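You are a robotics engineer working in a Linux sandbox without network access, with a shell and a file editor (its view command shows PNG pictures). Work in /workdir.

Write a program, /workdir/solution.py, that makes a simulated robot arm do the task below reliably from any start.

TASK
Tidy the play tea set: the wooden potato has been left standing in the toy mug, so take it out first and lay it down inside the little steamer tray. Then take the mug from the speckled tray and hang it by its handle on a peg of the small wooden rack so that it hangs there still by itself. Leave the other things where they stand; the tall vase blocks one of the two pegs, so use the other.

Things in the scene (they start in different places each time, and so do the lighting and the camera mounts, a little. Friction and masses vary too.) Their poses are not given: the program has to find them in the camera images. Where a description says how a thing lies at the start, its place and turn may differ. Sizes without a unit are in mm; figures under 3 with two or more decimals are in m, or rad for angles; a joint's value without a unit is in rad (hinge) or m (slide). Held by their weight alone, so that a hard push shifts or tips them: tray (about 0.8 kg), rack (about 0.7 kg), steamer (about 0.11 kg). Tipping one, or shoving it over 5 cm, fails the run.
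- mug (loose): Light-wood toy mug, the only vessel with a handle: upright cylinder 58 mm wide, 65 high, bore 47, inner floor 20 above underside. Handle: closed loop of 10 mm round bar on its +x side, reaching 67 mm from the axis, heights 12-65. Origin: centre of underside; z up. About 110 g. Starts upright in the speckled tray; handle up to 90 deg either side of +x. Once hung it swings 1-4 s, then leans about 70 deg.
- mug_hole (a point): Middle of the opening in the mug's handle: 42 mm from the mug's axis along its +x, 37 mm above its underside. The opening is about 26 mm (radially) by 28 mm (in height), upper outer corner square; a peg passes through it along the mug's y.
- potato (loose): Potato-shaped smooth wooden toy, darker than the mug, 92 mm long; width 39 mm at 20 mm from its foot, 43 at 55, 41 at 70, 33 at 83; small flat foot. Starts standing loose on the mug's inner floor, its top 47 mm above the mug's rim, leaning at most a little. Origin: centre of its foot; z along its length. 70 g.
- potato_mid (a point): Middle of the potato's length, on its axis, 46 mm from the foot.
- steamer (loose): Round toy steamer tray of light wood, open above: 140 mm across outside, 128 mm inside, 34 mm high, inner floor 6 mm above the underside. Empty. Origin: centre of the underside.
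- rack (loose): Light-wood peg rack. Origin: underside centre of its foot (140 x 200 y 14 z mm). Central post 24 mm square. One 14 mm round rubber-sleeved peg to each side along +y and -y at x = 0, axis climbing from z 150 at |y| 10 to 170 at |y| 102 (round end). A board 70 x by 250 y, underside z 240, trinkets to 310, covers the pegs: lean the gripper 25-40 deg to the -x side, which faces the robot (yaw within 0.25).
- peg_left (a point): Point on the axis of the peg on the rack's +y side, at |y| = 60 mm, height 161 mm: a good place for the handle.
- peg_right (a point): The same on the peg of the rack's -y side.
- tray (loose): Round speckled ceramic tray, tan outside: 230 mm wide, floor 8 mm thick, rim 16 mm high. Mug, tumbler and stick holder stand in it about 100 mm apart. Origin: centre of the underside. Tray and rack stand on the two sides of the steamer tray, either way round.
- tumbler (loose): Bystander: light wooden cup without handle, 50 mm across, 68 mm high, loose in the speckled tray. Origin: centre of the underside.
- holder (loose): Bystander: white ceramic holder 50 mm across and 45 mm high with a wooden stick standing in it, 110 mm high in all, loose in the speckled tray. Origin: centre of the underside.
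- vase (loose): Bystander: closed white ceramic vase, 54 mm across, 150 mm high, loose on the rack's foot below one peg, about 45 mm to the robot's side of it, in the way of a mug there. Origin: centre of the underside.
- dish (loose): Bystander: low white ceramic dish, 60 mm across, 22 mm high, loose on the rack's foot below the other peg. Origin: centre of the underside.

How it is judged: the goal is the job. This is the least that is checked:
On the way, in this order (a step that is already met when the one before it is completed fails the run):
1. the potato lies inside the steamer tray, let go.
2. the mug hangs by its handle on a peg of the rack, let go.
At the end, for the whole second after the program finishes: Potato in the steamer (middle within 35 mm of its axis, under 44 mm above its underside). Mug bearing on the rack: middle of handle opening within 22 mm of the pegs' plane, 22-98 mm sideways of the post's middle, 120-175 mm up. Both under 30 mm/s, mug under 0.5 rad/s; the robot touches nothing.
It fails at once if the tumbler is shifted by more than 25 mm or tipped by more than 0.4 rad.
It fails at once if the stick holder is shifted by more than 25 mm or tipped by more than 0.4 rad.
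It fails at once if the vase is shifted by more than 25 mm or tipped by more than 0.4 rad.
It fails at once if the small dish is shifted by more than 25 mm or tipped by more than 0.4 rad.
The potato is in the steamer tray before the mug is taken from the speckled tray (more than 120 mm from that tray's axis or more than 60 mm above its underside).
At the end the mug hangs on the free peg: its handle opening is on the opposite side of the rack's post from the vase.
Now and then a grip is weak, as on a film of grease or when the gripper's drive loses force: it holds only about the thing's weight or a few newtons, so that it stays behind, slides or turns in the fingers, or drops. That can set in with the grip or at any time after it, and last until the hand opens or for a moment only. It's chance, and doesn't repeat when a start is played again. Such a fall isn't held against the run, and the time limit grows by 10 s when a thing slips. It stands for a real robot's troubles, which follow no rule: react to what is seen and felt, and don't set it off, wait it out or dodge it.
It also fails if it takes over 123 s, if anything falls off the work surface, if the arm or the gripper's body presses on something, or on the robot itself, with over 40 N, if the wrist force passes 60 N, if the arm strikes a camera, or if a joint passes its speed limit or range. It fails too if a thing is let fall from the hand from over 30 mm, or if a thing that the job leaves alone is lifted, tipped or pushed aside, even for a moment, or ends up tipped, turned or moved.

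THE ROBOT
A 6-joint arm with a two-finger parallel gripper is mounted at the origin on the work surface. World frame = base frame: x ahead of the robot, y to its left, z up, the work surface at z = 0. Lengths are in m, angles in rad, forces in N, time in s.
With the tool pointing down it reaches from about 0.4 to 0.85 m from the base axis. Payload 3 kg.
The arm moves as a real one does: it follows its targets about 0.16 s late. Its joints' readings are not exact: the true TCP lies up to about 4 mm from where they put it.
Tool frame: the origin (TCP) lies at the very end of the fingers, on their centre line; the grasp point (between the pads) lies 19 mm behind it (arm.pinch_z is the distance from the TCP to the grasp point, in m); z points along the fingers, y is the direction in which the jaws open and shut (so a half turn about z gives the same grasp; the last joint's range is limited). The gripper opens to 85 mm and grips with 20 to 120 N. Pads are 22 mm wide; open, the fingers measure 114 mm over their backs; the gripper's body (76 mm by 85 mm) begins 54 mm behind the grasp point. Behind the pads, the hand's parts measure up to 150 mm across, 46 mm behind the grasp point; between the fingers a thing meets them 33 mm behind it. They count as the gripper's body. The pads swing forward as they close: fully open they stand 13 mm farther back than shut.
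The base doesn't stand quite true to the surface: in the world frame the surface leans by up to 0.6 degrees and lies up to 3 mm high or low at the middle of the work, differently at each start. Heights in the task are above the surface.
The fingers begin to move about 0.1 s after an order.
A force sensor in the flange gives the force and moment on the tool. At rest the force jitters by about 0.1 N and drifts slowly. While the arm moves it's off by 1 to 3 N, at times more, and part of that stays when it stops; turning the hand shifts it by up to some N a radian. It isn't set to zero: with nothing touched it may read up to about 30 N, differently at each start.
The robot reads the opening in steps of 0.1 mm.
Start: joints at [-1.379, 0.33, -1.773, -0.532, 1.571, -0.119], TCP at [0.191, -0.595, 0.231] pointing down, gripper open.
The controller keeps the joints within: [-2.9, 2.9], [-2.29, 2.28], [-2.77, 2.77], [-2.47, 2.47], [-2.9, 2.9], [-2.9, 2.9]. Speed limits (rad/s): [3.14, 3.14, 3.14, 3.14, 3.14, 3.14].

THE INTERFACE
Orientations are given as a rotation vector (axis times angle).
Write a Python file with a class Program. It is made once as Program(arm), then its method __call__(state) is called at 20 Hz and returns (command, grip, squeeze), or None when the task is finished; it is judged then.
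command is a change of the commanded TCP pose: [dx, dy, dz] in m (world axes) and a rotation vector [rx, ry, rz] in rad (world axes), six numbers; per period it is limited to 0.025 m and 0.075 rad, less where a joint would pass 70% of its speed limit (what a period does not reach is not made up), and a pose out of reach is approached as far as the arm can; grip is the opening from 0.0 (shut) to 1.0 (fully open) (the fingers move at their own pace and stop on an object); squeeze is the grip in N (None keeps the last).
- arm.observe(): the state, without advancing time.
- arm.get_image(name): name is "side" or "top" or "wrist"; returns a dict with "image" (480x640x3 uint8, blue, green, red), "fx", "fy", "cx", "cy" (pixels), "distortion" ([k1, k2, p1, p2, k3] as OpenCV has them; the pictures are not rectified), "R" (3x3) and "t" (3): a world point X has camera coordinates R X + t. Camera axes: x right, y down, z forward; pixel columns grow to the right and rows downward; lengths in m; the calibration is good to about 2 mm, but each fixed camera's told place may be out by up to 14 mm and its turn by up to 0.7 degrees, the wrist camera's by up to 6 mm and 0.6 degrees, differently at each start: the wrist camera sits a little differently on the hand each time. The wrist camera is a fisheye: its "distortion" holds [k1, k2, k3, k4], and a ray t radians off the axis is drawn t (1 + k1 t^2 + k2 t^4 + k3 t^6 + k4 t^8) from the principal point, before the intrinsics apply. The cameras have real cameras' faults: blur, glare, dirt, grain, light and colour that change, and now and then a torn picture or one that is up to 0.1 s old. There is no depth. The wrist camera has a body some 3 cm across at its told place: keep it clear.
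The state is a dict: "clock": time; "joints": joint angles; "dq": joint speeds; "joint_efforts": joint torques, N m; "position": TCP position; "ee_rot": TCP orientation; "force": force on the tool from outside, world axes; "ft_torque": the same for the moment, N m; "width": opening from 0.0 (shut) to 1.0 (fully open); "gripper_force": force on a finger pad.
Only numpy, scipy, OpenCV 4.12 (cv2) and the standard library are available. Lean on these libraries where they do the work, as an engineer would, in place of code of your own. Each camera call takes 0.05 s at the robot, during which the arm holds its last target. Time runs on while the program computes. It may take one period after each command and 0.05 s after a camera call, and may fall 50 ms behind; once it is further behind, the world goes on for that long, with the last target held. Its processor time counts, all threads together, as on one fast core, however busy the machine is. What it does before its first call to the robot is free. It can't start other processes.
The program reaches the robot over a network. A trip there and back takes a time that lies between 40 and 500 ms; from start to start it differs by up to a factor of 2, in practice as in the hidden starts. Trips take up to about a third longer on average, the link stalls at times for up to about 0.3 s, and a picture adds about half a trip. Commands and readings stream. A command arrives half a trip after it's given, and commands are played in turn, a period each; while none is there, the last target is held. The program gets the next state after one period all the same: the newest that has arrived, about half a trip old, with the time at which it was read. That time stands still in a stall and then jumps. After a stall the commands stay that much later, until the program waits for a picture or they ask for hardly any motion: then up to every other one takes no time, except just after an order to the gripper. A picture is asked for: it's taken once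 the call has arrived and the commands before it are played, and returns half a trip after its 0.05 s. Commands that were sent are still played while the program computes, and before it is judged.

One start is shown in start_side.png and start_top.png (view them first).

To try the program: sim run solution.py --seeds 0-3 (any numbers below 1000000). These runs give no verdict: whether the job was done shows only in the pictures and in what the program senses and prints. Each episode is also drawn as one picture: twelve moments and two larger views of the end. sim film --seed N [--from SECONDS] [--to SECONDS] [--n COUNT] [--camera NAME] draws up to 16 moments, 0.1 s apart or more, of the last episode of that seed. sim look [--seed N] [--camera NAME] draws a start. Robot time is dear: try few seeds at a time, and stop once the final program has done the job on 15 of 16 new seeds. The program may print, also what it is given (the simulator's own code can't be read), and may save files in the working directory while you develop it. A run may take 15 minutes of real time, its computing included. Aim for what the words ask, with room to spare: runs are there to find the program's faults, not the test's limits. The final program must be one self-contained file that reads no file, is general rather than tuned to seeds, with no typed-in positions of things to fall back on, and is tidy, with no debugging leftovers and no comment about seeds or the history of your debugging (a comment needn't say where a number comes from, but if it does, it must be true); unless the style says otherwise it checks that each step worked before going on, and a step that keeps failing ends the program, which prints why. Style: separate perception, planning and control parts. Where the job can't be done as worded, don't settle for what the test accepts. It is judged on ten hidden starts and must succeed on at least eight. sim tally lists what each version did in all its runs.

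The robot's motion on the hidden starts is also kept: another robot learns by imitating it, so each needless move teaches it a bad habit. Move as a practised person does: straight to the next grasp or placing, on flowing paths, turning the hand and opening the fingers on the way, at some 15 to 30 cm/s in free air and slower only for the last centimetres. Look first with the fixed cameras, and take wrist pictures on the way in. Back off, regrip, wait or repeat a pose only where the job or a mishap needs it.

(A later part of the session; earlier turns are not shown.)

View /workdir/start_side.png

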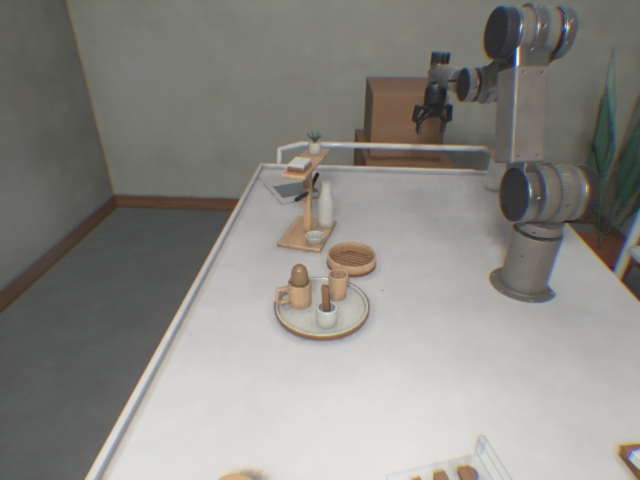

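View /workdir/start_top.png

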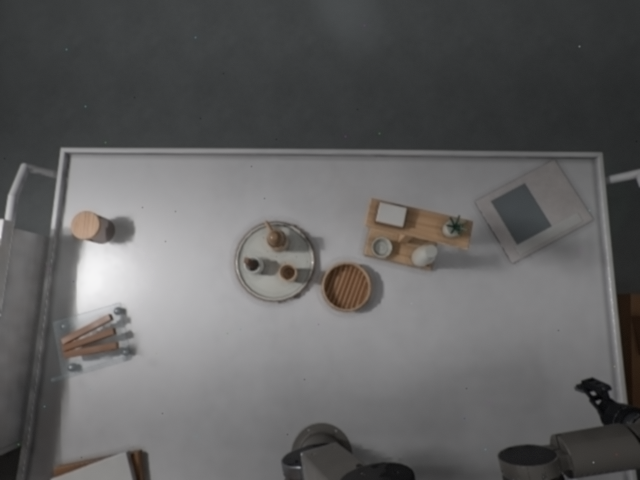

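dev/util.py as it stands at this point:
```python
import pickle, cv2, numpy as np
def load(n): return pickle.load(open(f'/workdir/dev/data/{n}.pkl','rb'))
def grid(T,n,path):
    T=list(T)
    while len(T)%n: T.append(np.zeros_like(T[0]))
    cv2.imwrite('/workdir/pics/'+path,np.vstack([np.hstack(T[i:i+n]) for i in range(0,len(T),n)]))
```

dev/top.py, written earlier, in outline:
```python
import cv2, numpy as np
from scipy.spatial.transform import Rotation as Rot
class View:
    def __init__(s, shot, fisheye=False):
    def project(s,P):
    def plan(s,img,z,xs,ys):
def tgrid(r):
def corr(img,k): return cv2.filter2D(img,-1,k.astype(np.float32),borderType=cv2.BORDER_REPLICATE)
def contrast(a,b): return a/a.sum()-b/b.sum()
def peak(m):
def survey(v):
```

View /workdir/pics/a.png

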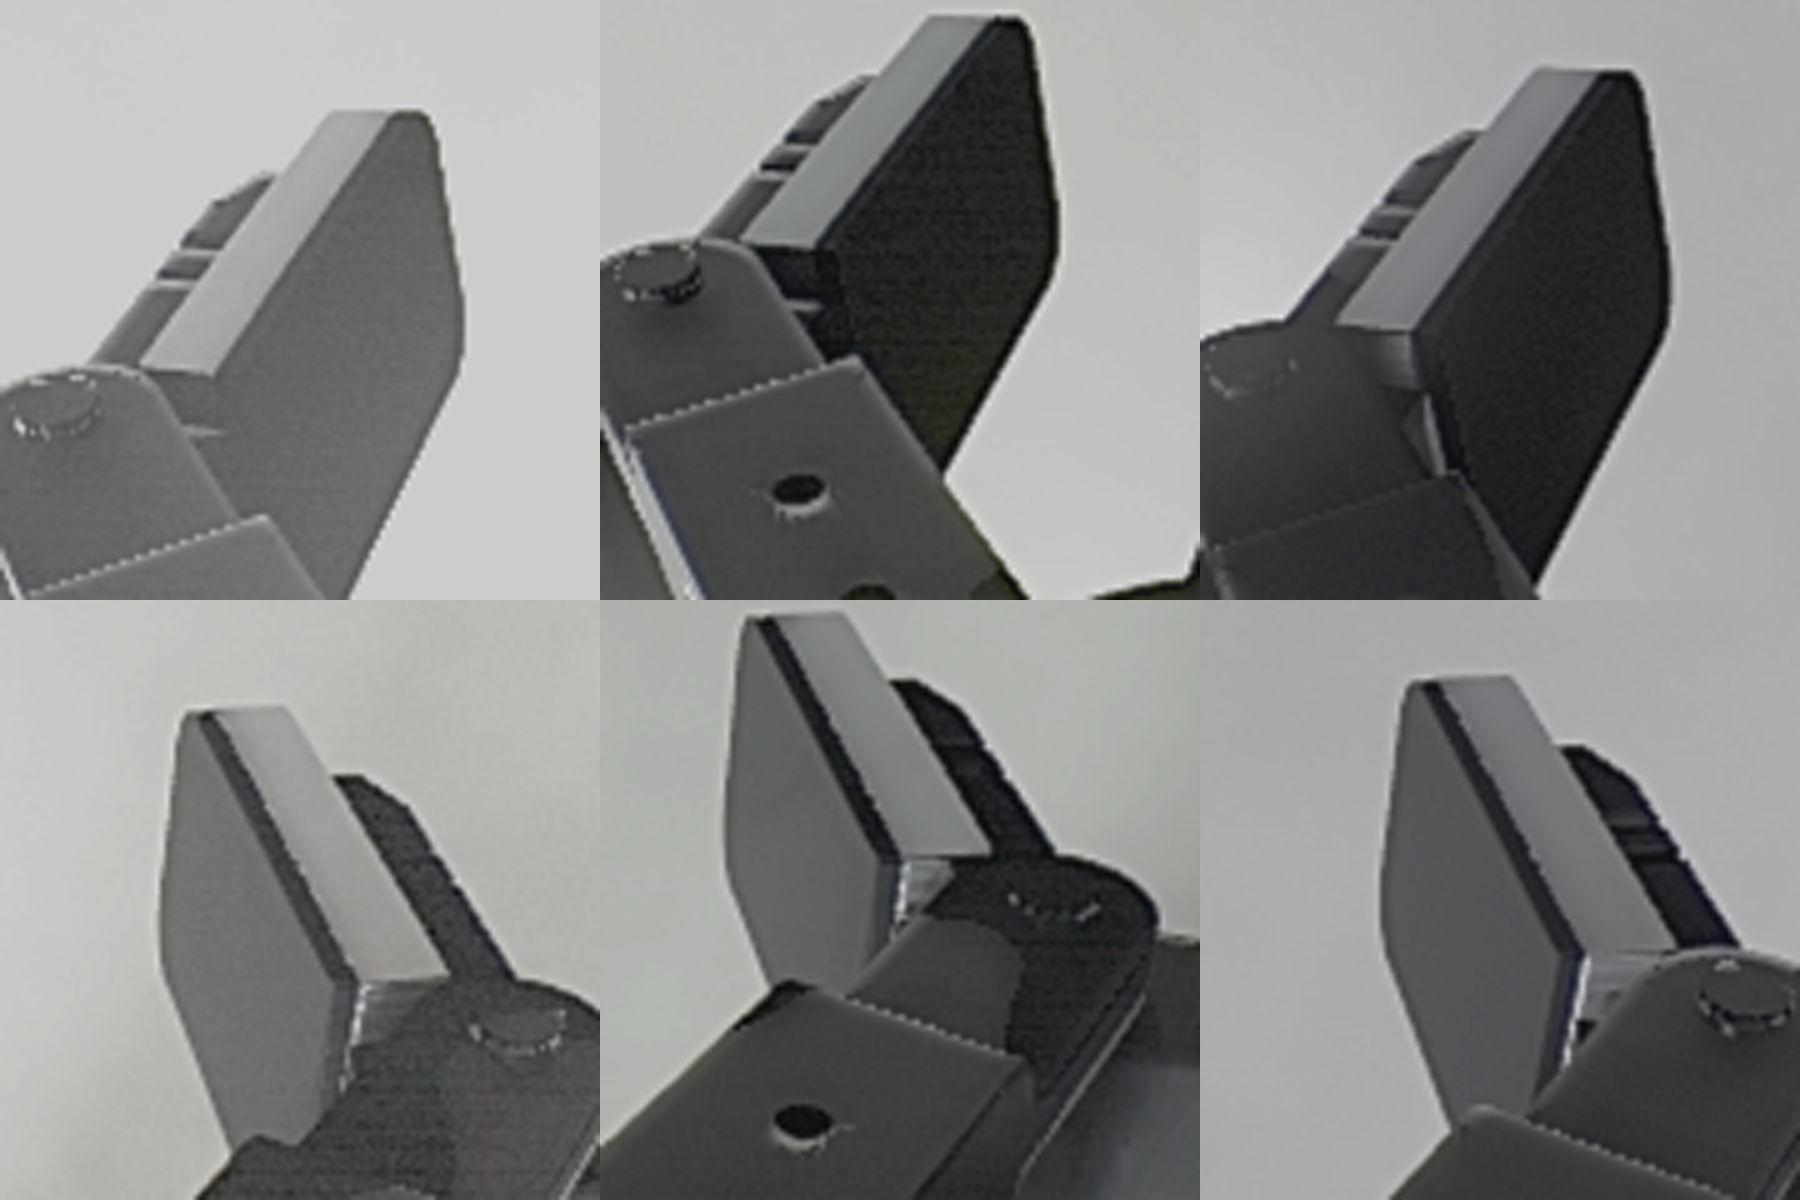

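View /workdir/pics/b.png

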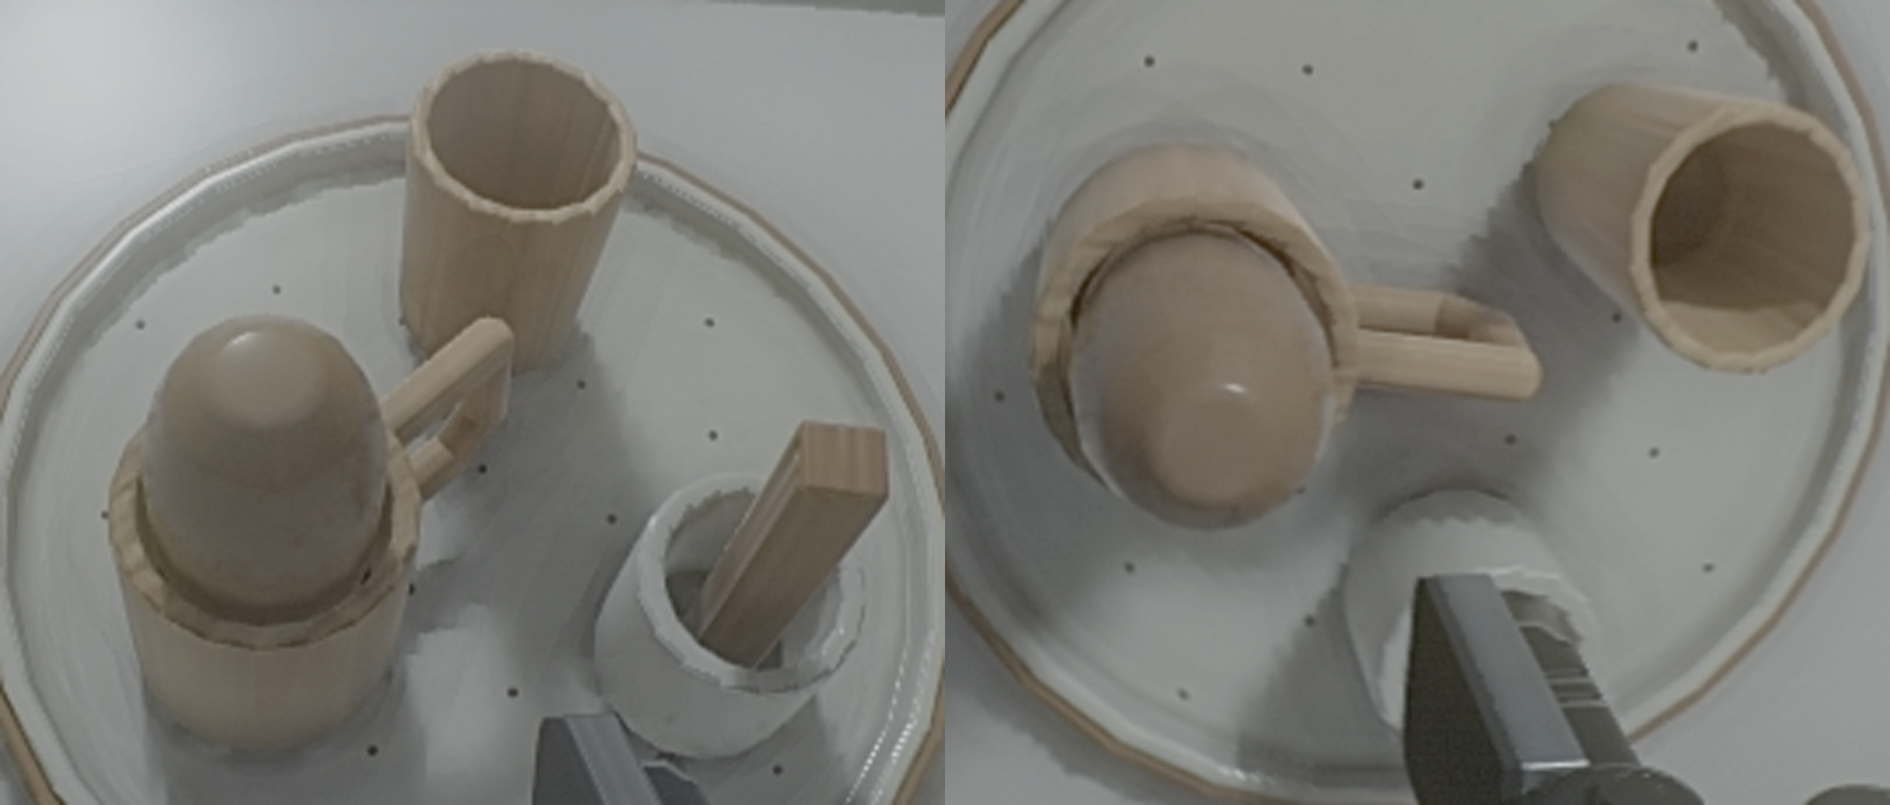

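```bash
cd /workdir/dev; cat > k2.py <<'E'
from util import *
from top import *
np.set_printoptions(precision=3,suppress=True,linewidth=160)
def Rz(a): return Rot.from_rotvec([0,0,a]).as_matrix()
def Ry(a): return Rot.from_rotvec([0,a,0]).as_matrix()
def chain(q):
    A=Rz(q[0]); s=A@[0,0,.2756]; e=s+A@Ry(q[1])@[0,0,.3619]; k=e+A@Ry(q[1]-q[2])@[0,0,.3148]; y=A[:,1]
    B=A@Ry(q[1]-q[2]+q[3]); w=k+.074*y+B@[0,0,.232]; t=w+B@Rz(q[4])@[0,-.2269,0]
    return s,e,k,w,t,y
def ik(p,R):
    w=p-.2269*R[:,2]; q1=np.arctan2(w[1],w[0])-np.arcsin(.074/np.hypot(w[0],w[1]))
    M=Rz(q1).T@R; z=M[:,2]; q5=np.arccos(-z[1]); a=np.arctan2(-z[2],z[0])
    N=(Ry(a)@Rz(q5)).T@M; q6=np.arctan2(N[0,0]*-1,N[2,0])
    k=Rz(q1).T@w-[0,.074,.2756]-.232*np.array([np.sin(a),0,np.cos(a)])
    d=np.hypot(k[0],k[2]); c=np.arccos((d*d-.3619**2-.3148**2)/(2*.3619*.3148))
    q2=np.arctan2(k[0],k[2])-np.arctan2(.3148*np.sin(c),.3619+.3148*np.cos(c))
    return np.array([q1,q2,-c,a-q2-c,q5,q6]),k[0],k[2]+.2756
log,shots=load('mot1')
T=[]
for n,s,st,p,r in shots:
    if n=='wrist': continue
    print(st['joints'],ik(st['position'],Rot.from_rotvec(st['ee_rot']).as_matrix())[0])
    v=View(s); im=cv2.resize(v.image,None,fx=2,fy=2); S,e,k,w,t,y=chain(st['joints'])
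    def dr(a,b,c=(0,0,255)):
        u=np.int32(v.project(np.array([a,b]))*2); cv2.line(im,u[0],u[1],c)
    def ball(a,r):
        u=np.int32(v.project(a)*2); cv2.circle(im,u,int(2*r*v.K[0,0]/(v.R@a+v.t)[2]),(0,255,0))
    for a,b in ((S*0,S),(S,e),(e,k),(k+.074*y,w),(w,t),(S-.1*y,S+.2*y),(e-.1*y,e+.2*y),(k-.1*y,k+.1*y)): dr(a,b)
    for a,r in ((k-.03*y,.06),(k+.07*y,.055),(w,.045),(S*.5,.07),(S+.12*y,.085),(S,.085),((e+k)/2,.05),((S+e)/2+.12*y,.06)): ball(a,r)
    T.append(im[300:960,300:1000] if n=='top' else im[0:660,500:1200])
grid(T[:2]+T[6:]+T[2:4],3,'a.png')
for s in range(16):
    o=survey(View(load(f'start_{s}')['top'])); Q=Rz(o['rack'][1]); 
    for y in (.135,-.135):
        L=np.radians(40); M=Q@Ry(-L); p=np.r_[o['rack'][0],0]+Q@[0,y,.177]+M@[-.042,0,-.008]
        print(s,y,*[np.round(x,3) for x in ik(p,M@np.diag([1,-1,-1]))])
E
python3 k2.py
```

View /workdir/pics/a.png

```text
[ 0.293  0.96  -2.212 -2.332  1.372  0.217] [ 0.293  0.96  -2.212 -2.332  1.372  0.217]
[ 0.293  0.96  -2.212 -2.331  1.372  0.217] [ 0.293  0.96  -2.212 -2.331  1.372  0.217]
[ 0.202  0.512 -1.73  -0.672  1.572 -0.599] [ 0.202  0.512 -1.73  -0.672  1.572 -0.599]
[ 0.201  0.512 -1.73  -0.672  1.571 -0.599] [ 0.201  0.512 -1.73  -0.672  1.571 -0.599]
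[-0.085  0.562 -1.224  0.532  1.513 -0.063] [-0.085  0.562 -1.224  0.531  1.513 -0.063]
[-0.085  0.562 -1.224  0.532  1.513 -0.063] [-0.085  0.563 -1.224  0.532  1.513 -0.063]
[-0.57   0.829 -2.449 -2.233  2.062 -0.686] [-0.569  0.83  -2.449 -2.233  2.062 -0.685]
[-0.569  0.83  -2.449 -2.232  2.061 -0.685] [-0.568  0.83  -2.449 -2.232  2.061 -0.685]
0 0.135 [ 0.69   0.946 -1.672 -1.506  1.025  0.81 ] 0.451 0.215
0 -0.135 [ 0.334  0.91  -2.337 -2.287  1.209  0.468] 0.253 0.185
1 0.135 [-0.554  0.856 -2.42  -2.232  2.052 -0.671] 0.231 0.201
1 -0.135 [-0.849  0.848 -1.82  -1.461  2.181 -0.984] 0.415 0.235
2 0.135 [ 0.617  0.98  -1.652 -1.583  1.083  0.685] 0.454 0.202
2 -0.135 [ 0.223  0.932 -2.239 -2.253  1.304  0.332] 0.281 0.177
3 0.135 [-0.587  0.919 -2.39  -2.348  1.935 -0.471] 0.235 0.185
3 -0.135 [-0.968  0.852 -1.94  -1.665  2.129 -0.839] 0.38 0.218
4 0.135 [ 0.525  0.899 -2.011 -1.901  1.13   0.596] 0.355 0.194
4 -0.135 [ 0.005  1.005 -2.452 -2.574  1.439  0.158] 0.208 0.17
5 0.135 [-0.66   0.973 -2.516 -2.535  1.919 -0.448] 0.192 0.183
5 -0.135 [-1.083  0.805 -2.11  -1.779  2.135 -0.855] 0.332 0.22
6 0.135 [ 0.655  0.964 -1.773 -1.734  1.141  0.578] 0.421 0.193
6 -0.135 [ 0.204  0.952 -2.253 -2.316  1.408  0.197] 0.275 0.171
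7 0.135 [-0.396  0.985 -2.413 -2.51   1.728 -0.19 ] 0.222 0.171
7 -0.135 [-0.925  0.858 -2.202 -2.029  2.038 -0.644] 0.299 0.198
8 0.135 [ 0.554  0.928 -2.182 -2.185  1.285  0.358] 0.3 0.178
8 -0.135 [-0.062  0.995 -2.422 -2.538  1.674 -0.124] 0.218 0.17
9 0.135 [-0.62   0.91  -2.542 -2.424  2.035 -0.639] 0.189 0.198
9 -0.135 [-0.951  0.79  -1.995 -1.577  2.181 -0.986] 0.367 0.235
10 0.135 [ 0.518  0.931 -1.921 -1.863  1.162  0.543] 0.38 0.19
10 -0.135 [ 0.017  0.971 -2.344 -2.435  1.463  0.129] 0.244 0.17
11 0.135 [ 0.658  0.891 -1.867 -1.664  1.04   0.776] 0.399 0.211
11 -0.135 [ 0.242  0.963 -2.459 -2.488  1.262  0.39 ] 0.21 0.18
12 0.135 [-0.204  0.959 -2.179 -2.265  1.605 -0.041] 0.297 0.169
12 -0.135 [-0.725  0.917 -2.081 -2.041  1.928 -0.461] 0.332 0.184
13 0.135 [-0.212  0.958 -2.167 -2.248  1.642 -0.086] 0.301 0.169
13 -0.135 [-0.712  0.919 -2.026 -1.976  1.949 -0.493] 0.349 0.186
14 0.135 [-0.395  1.071 -2.648 -2.756  1.939 -0.478] 0.146 0.185
14 -0.135 [-0.838  0.757 -2.249 -1.838  2.158 -0.915] 0.291 0.227
15 0.135 [ 0.721  0.918 -1.728 -1.518  1.011  0.842] 0.437 0.218
15 -0.135 [ 0.366  0.913 -2.398 -2.341  1.19   0.497] 0.233 0.187
```

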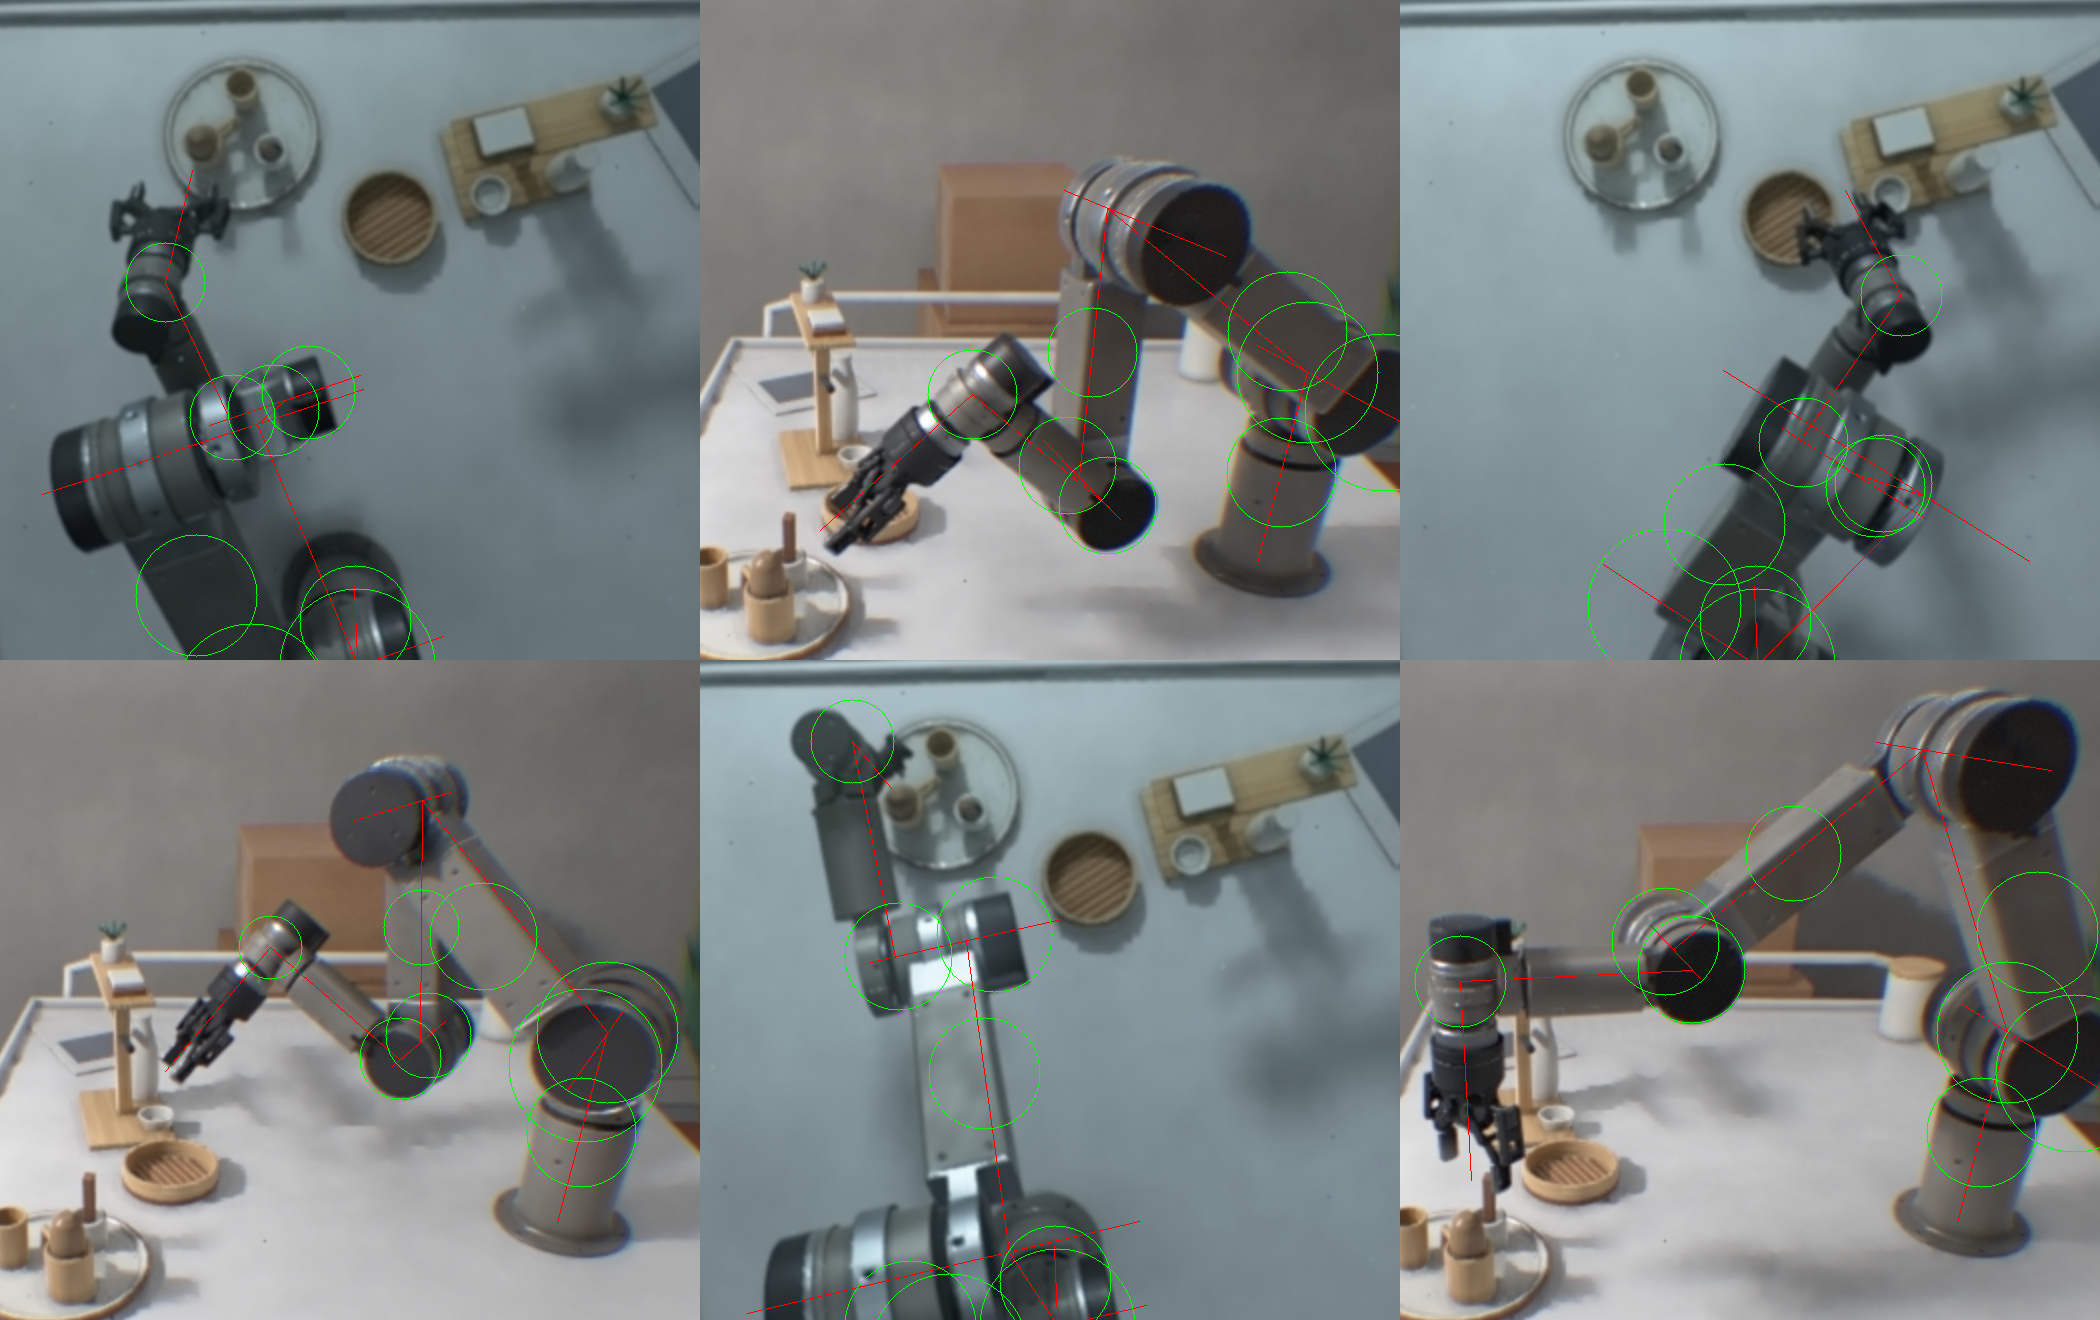

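```bash
cd /workdir/dev; cat > p0_head.py <<'E'
"""Tidy the tea set: lay the potato in the steamer, then hang the mug on the free peg.

Parts: geometry and models, perception, planning, control, and the task that ties them together.
Lengths are in m and angles in rad; a pose is a 4x4 matrix in the world frame unless said otherwise.
"""
from functools import lru_cache
from itertools import product

import cv2
import numpy as np
from scipy.spatial import ConvexHull
from scipy.spatial.transform import Rotation

cv2.setNumThreads(1)
MM = 1e-3
UP = np.array([0.0, 0.0, 1.0])


class Failure(Exception):
    """A step cannot be done; the message says why."""


# ======================================================================================
# Geometry and models
# ======================================================================================

def make_pose(position=(0, 0, 0), rotvec=(0, 0, 0)):
    pose = np.eye(4)
    pose[:3, :3] = Rotation.from_rotvec(rotvec).as_matrix()
    pose[:3, 3] = position
    return pose


def transform(pose, points):
    return np.asarray(points) @ pose[:3, :3].T + pose[:3, 3]


def heading(pose):
    return np.arctan2(pose[1, 0], pose[0, 0])


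def unit(vectors):
    return vectors / (np.linalg.norm(vectors, axis=-1, keepdims=True) + 1e-12)


class Solid:
    """A convex part. Its look tells what its outline should show: 'wood', 'dark' or 'plain'."""

    def __init__(self, points_mm, look="wood"):
        points = np.asarray(points_mm, float) * MM
        hull = ConvexHull(points)
        self.look = look
        self.centre = points.mean(0)
        self.planes = np.unique(hull.equations.round(7), axis=0)
        face, corner = np.nonzero(hull.neighbors > np.arange(len(hull.neighbors))[:, None])
        sides = np.stack([hull.equations[face], hull.equations[hull.neighbors[face, corner]]], 1)
        ends = points[np.stack([hull.simplices[face, (corner + k) % 3] for k in (1, 2)], 1)]
        flatness = (sides[:, 0, :3] * sides[:, 1, :3]).sum(1)
        real = flatness < 1 - 1e-6
        self.edges, self.sides, self.sharp = ends[real], sides[real], flatness[real] < 0.4

    def hides(self, eye, points):
        """Which of the points lie behind or inside this part, seen from the eye."""
        start = self.planes[:, :3] @ eye + self.planes[:, 3]
        slope = (points - eye) @ self.planes[:, :3].T
        crossing = -start / np.where(np.abs(slope) < 1e-12, 1e-12, slope)
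        enter = np.where(slope < 0, crossing, 0).max(1)
        leave = np.where(slope < 0, 1, crossing).min(1)
        return enter < np.minimum(leave, 0.997)


class Shape:
    """A rigid thing: convex parts, and further lines that show on it, such as the inside of a rim."""

    def __init__(self, solids, rings_mm=()):
        self.solids = solids
        self.lines = [np.stack([ring, np.roll(ring, 1, 0)], 1) * MM for ring in rings_mm]


def ring(radius, z, count=32):
    angle = np.arange(count) * 2 * np.pi / count
    return np.c_[radius * np.cos(angle), radius * np.sin(angle), np.full(count, z)]


def turned(profile, look="wood", count=32):
    """A part turned about z, from (height, radius) pairs."""
    return Solid(np.vstack([ring(radius, z, count) for z, radius in profile]), look)


def block(xs, ys, zs, look="wood"):
    return Solid(list(product(xs, ys, zs)), look)


def rod(start, end, radius, look="wood"):
    """A round bar with round ends."""
    axis = unit(np.subtract(end, start).astype(float))
    turn = Rotation.align_vectors([axis], [UP])[0]
    cap = np.vstack([ring(radius * np.cos(a), radius * np.sin(a), 16) for a in (0, 0.5, 1.0, 1.45)])
    return Solid(np.vstack([turn.apply(cap) + end, turn.apply(cap * [1, 1, -1]) + start]), look)


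HANDLE_LINE = np.array([(27, 0, 60), (62, 0, 60), (62, 0, 30), (50, 0, 17), (27, 0, 17)])
POTATO_PROFILE = [(0, 10), (3, 13), (10, 17), (20, 19.5), (38, 21), (55, 21.5), (70, 20.5), (83, 16.5),
                  (89, 12), (92, 7)]
PEG_ROOT, PEG_END = np.array([0, 10, 150]), np.array([0, 102, 170])

MUG = Shape([turned([(0, 29), (65, 29)])] + [rod(a, b, 5) for a, b in zip(HANDLE_LINE, HANDLE_LINE[1:])],
            [ring(23.5, 65)])
POTATO = Shape([turned(POTATO_PROFILE, count=24)])
FULL_MUG = Shape(MUG.solids + [turned([(z + 20, r) for z, r in POTATO_PROFILE], count=24)], [ring(23.5, 65)])
TUMBLER = Shape([turned([(0, 25), (68, 25)])], [ring(21.5, 68)])
STEAMER = Shape([turned([(0, 70), (34, 70)], count=48)], [ring(64, 34, 48)])
TRAY = Shape([turned([(0, 115), (16, 115)], count=48)])
VASE = Shape([turned([(0, 24), (20, 27), (85, 27), (150, 11)], "plain")])
DISH = Shape([turned([(0, 22), (22, 30)], "plain")], [ring(25, 22)])
RACK = Shape([block((-70, 70), (-100, 100), (0, 14)), block((-12, 12), (-12, 12), (14, 240)),
              block((-35, 35), (-125, 125), (240, 250))]
             + [rod(PEG_ROOT * [1, side, 1], PEG_END * [1, side, 1], 7, "dark") for side in (1, -1)])

JAW_SPAN = 85 * MM


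def pad_setback(gap):
    """How far the pads stand behind their shut place; they swing on a link 57 mm long."""
    return 56.9 * MM - np.sqrt((57.15 * MM) ** 2 - (gap / 2 - 5.4 * MM) ** 2)


@lru_cache(maxsize=None)
def finger_shapes(gap_mm):
    """The two pads, and the rest of the hand that can hide things, in the tool frame."""
    half, back = gap_mm / 2, pad_setback(gap_mm * MM) / MM
    pads, rest = [], [block((-38, 38), (-43, 43), (-100, -73))]
    for side in (1, -1):
        pads.append(block((-11, 11), (side * half, side * (half + 7.5)), (-37.5 - back, -back), "dark"))
        rest.append(block((-9, 9), (side * (half + 7.5), side * (half + 16)), (-45 - back, -5 - back)))
        rest.append(Solid([(x, side * y, z) for x in (-21, 21) for y, z in
                           ((half - 1, -38 - back), (half + 34, -38 - back), (72, -68), (40, -100), (4, -100))]))
    return Shape(pads), Shape(rest)


E
cat > p1_percept.py <<'E'
# ======================================================================================
# Perception
# ======================================================================================

class View:
    """One picture with its camera, and the two maps used: brightness and 'woodness' (red over blue)."""

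    def __init__(self, shot):
        self.image = shot["image"]
        self.focal = np.array([shot["fx"], shot["fy"]])
        self.middle = np.array([shot["cx"], shot["cy"]])
        self.lens = np.asarray(shot["distortion"], float)
        self.camera = np.eye(4)
        self.camera[:3, :3] = np.transpose(shot["R"])
        self.camera[:3, 3] = -np.transpose(shot["R"]) @ shot["t"]
        self.hand = None
        self.screens = []
        colour = cv2.GaussianBlur(self.image.astype(np.float32), (0, 0), 0.8) + 8
        grey = cv2.cvtColor(colour, cv2.COLOR_BGR2GRAY)
        wood = np.log(colour[..., 2] / colour[..., 0])
        bright = grey[::6, ::6] >= np.percentile(grey[::6, ::6], 60)
        self.wood = wood - np.percentile(wood[::6, ::6][bright], 40)
        self.light = np.sqrt(grey / np.median(grey[::6, ::6][bright])) * 2
        self.maps = cv2.merge([self.light, self.wood])
        self._slopes = {}

    def project(self, points):
        x, y, z = np.moveaxis((points - self.camera[:3, 3]) @ self.camera[:3, :3], -1, 0)
        if len(self.lens) == 4:
            off_axis = np.hypot(x, y) + 1e-12
            angle = np.arctan2(off_axis, z)
            scale = angle * np.polyval([*self.lens[::-1], 1], angle ** 2) / off_axis
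            u, v = x * scale, y * scale
        else:
            k1, k2, p1, p2, k3 = self.lens
            x, y = x / z, y / z
            r2 = x * x + y * y
            scale = np.polyval([k3, k2, k1, 1], r2)
            u = x * scale + 2 * p1 * x * y + p2 * (r2 + 2 * x * x)
            v = y * scale + 2 * p2 * x * y + p1 * (r2 + 2 * y * y)
        return np.stack([u, v], -1) * self.focal + self.middle

    def contains(self, pixels, border=4):
        return ((pixels >= border) & (pixels < np.array(self.image.shape[1::-1]) - border)).all(-1)

    def slopes(self, blur):
        """The x and y gradients of both maps, scaled so that a step of one gives one."""
        if blur not in self._slopes:
            smooth = cv2.GaussianBlur(self.maps, (0, 0), blur)
            gain = np.sqrt(2 * np.pi * (blur ** 2 + 1.5)) / 8
            self._slopes[blur] = cv2.merge([cv2.Sobel(smooth, -1, *d, scale=gain) for d in ((1, 0), (0, 1))])
        return self._slopes[blur]


def sample(image, pixels):
    return cv2.remap(image, pixels.astype(np.float32), None, cv2.INTER_LINEAR, borderMode=cv2.BORDER_REPLICATE)


class Outline:
    """Points along the edges of a shape that a view should show, with their outward image normals."""

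    def __init__(self, view, shape, pose, others=(), count=240):
        eye = transform(np.linalg.inv(pose), view.camera[:3, 3])
        groups = [(lines, -1, "plain") for lines in shape.lines]
        for index, solid in enumerate(shape.solids):
            facing = solid.sides[..., :3] @ eye + solid.sides[..., 3] > 0
            groups.append((solid.edges[facing[:, 0] != facing[:, 1]], index, solid.look))
            groups.append((solid.edges[facing.all(1) & solid.sharp], index, "plain"))
        edges = np.concatenate([group[0] for group in groups])
        part, look = (np.repeat([group[k] for group in groups], [len(group[0]) for group in groups]) for k in (1, 2))

        span = np.linalg.norm(unit(edges[:, 1] - eye) - unit(edges[:, 0] - eye), axis=1)
        total = np.cumsum(span)
        along = np.arange(0.5, count) * total[-1] / count
        index = np.searchsorted(total, along)
        step = edges[index, 1] - edges[index, 0]
        local = edges[index, 1] - step * ((total[index] - along) / span[index])[:, None]
        part, look = part[index], look[index]

        points = transform(pose, local)
        pixels = view.project(points)
        seen = view.contains(pixels)
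        for k, solid in enumerate(shape.solids):
            seen &= (part == k) | ~solid.hides(eye, local)
        for other, other_pose in [*others, *view.screens]:
            into = np.linalg.inv(other_pose)
            for solid in other.solids:
                seen[seen] = ~solid.hides(transform(into, view.camera[:3, 3]), transform(into, points[seen]))

        inward = np.array([solid.centre for solid in shape.solids])[part] - local
        tangent = unit(view.project(transform(pose, local + 0.01 * step)) - pixels)
        normal = tangent[:, ::-1] * [1, -1]
        normal *= -np.sign(((view.project(transform(pose, local + 0.01 * inward)) - pixels) * normal).sum(1))[:, None]
        self.view, self.share = view, seen.mean()
        self.points, self.pixels, self.normals = points[seen], pixels[seen], normal[seen]
        self.part, self.look = part[seen], look[seen]

    def strength(self, pixels, blur):
        """How much the picture looks like the expected edge at pixels of shape (tries, points, 2)."""
        slope = sample(self.view.slopes(blur), pixels)
        nx, ny = self.normals.T.astype(np.float32)
        light, wood = slope[..., 0] * nx + slope[..., 2] * ny, slope[..., 1] * nx + slope[..., 3] * ny
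        light = np.where(self.look == "dark", np.maximum(light, 0), np.abs(light))
        wood = np.where(self.look == "wood", np.maximum(-1.5 * wood, -0.5 * light), 0.5 * np.abs(wood))
        return light + wood

    def edge_offsets(self, reach):
        """For each point, the distance along its normal to the best edge, and how sure that edge is."""
        steps = np.arange(-reach - 0.5, reach + 0.6, 0.5)
        profile = self.strength(self.pixels + steps[:, None, None] * self.normals, 0.6)
        before, here, after = profile[:-2], profile[1:-1], profile[2:]
        peaks = np.where((here >= before) & (here > after), here, 0)
        best = np.argmax(peaks * np.exp(-(steps[1:-1, None] / reach) ** 2), 0), np.arange(len(self.pixels))
        bend = np.minimum(before[best] - 2 * here[best] + after[best], -1e-9)
        offset = steps[1:-1][best[0]] + np.clip(0.25 * (before[best] - after[best]) / bend, -0.25, 0.25)
        return offset, np.tanh(peaks[best] / 0.15) ** 2


class Fit:
    """The pose of a shape that best explains the edges in a view.

    The search starts from a guess and allows shifts and turns of about `spread` (three lengths, three
    angles) along the axes of the frame `about`. `quality` is the share of the outline that is found,
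    and `share` the share of it that is in sight.
    """

    def __init__(self, view, shape, guess, spread, about=None, others=(), search=True):
        self.view, self.shape, self.guess, self.others = view, shape, guess, others
        self.about = guess if about is None else about
        self.spread = np.asarray(spread, float)
        self.change = np.zeros(6)
        self.quality = self.share = 0.0
        self.pose = guess
        random = np.random.default_rng(0)
        if search:
            for blur, width, tries in ((3.0, 1.0, 1200), (1.5, 0.3, 500)):
                self._search(random, blur, width, tries)
        for reach in (5, 3, 2):
            self._refine(reach)

    def _pose_at(self, change):
        change = change * self.spread
        return self.about @ make_pose(change[:3], change[3:]) @ np.linalg.inv(self.about) @ self.guess

    def _linearise(self, count):
        outline = Outline(self.view, self.shape, self.pose, self.others, count)
        local = transform(np.linalg.inv(self.pose), outline.points)
        nudged = np.array([transform(self._pose_at(self.change + 0.01 * e), local) for e in np.eye(6)])
        return outline, (self.view.project(nudged) - outline.pixels) / 0.01

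    def _search(self, random, blur, width, tries):
        """Score random poses on blurred edges, closing in on the best ones."""
        outline, motion = self._linearise(140)
        if len(outline.points) < 12:
            return
        steps = random.normal(0, width, (tries, 6))
        steps[0] = 0
        for _ in range(4):
            pixels = outline.pixels + np.tensordot(steps, motion, 1)
            score = np.tanh(outline.strength(pixels, blur) / 0.35).mean(1)
            score -= 0.004 * ((steps + self.change) ** 2).sum(1)
            elite = steps[np.argsort(-score)[:12]]
            width *= 0.5
            steps = np.vstack([elite, np.repeat(elite, 20, 0) + random.normal(0, width * 0.6, (240, 6))])
        self.change += elite[0]
        self.pose = self._pose_at(self.change)

    def _refine(self, reach):
        """Robust least squares on the distances to the nearest edges."""
        outline, motion = self._linearise(320)
        self.share, self.outline = outline.share, outline
        if len(outline.points) < 12:
            self.quality = 0.0
            return
        jacobian = (motion * outline.normals).sum(-1).T
        offset, trust = outline.edge_offsets(reach)
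        step = np.zeros(6)
        for _ in range(5):
            weight = trust / (1 + ((offset - jacobian @ step) / (0.4 * reach)) ** 2) ** 2
            weighted = jacobian.T * weight * 0.25
            step = np.linalg.solve(weighted @ jacobian + np.eye(6), weighted @ offset - self.change)
        self.change += step
        self.pose = self._pose_at(self.change)
        self.found = trust * (np.abs(offset - jacobian @ step) < 1.2)
        self.quality = self.found.mean()


E
cat > t_fit.py <<'E'
from util import *
exec(open('p0_head.py').read()+open('p1_percept.py').read())
import time
np.set_printoptions(precision=2,suppress=True,linewidth=160)
def draw(v,fits,box=None,z=3):
    im=np.uint8(255*(v.image/255.)**0.65); im=cv2.resize(im,None,fx=z,fy=z,interpolation=cv2.INTER_CUBIC)
    for f in fits:
        o=Outline(v,f.shape,f.pose,f.others,320)
        for p in o.pixels: cv2.circle(im,np.int32(np.round((p+.5)*z-.5)),1,(0,0,255),-1)
    return im if box is None else im[box[1]*z:box[3]*z,box[0]*z:box[2]*z]
if __name__=='__main__':
    T=[];C=[]
    for s in range(16):
        d=load(f'start_{s}'); v=View(d['wrist']); H=make_pose(d['state']['position'],d['state']['ee_rot'])
        pads,rest=finger_shapes(85); t=time.time()
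        ab=H.copy(); ab[:3,3]=v.camera[:3,3]
        f=Fit(v,pads,H,[.003]*3+[.005]*3,about=ab,others=[(rest,H)])
        e=np.linalg.inv(H)@f.pose; C.append(e[:3,3]*1e3)
        print(s,f.change*f.spread*1e3,e[:3,3]*1e3,round(f.quality,2),round(time.time()-t,3))
        if s<8: T.append(np.hstack([draw(v,[f],(100,290,210,420),4),draw(v,[f],(385,290,495,420),4)]))
    print(np.mean(C,0),np.std(C,0)); grid(T,2,'a.png')
E
python3 t_fit.py
```

View /workdir/pics/a.png

```text
0 [-5.52  1.59  0.97  2.33 -4.28 -4.44] [-6.16  1.58  0.64] 0.0 0.017
1 [-5.36 -4.07  1.19  0.58  1.17 -3.9 ] [-5.23 -3.88  1.27] 0.0 0.015
2 [-6.7   0.22  2.42 -3.25 -0.63  0.57] [-6.78  0.64  2.41] 0.0 0.014
3 [-2.08  0.07 -0.48  0.81 -0.57 -1.98] [-2.18  0.1  -0.52] 0.0 0.012
4 [-0.24 -0.19  3.76 -0.13  0.6   0.11] [-0.15 -0.18  3.81] 0.5 0.027
5 [ 2.85  0.92  2.63 -0.97  1.38  1.21] [3.06 0.98 2.74] 0.62 0.027
6 [-2.62  1.58 -2.17  1.26 -1.2  -3.36] [-2.82  1.65 -2.27] 0.0 0.013
7 [-2.52 -1.95 -0.02  1.01 -0.06 -4.07] [-2.56 -1.8  -0.03] 0.0 0.011
8 [-4.38 -2.27  1.21 -0.28  0.71  1.28] [-4.27 -2.32  1.26] 0.0 0.012
9 [-2.18  1.26  0.95 -3.35 -3.7  -6.02] [-2.75  2.16  0.72] 0.0 0.013
10 [-5.28 -4.2   5.03 -0.18 -4.36 -6.65] [-5.95 -3.7   4.72] 0.0 0.014
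11 [-5.22  0.31  1.62 -2.92 -3.75  0.05] [-5.74  0.72  1.38] 0.0 0.013
12 [-0.69  0.16 -0.39  0.13 -0.31 -0.38] [-0.74  0.17 -0.41] 0.69 0.021
13 [-2.67  2.88 -0.55  0.23 -0.61 -1.29] [-2.77  2.94 -0.6 ] 0.0 0.019
14 [-4.95  1.12  1.23 -0.46 -1.37 -2.4 ] [-5.16  1.36  1.14] 0.0 0.017
15 [-1.99 -5.41 -1.76  2.1   2.38 -1.38] [-1.66 -5.61 -1.61] 0.0 0.018
[-3.24 -0.33  0.91] [2.54 2.36 1.81]
```

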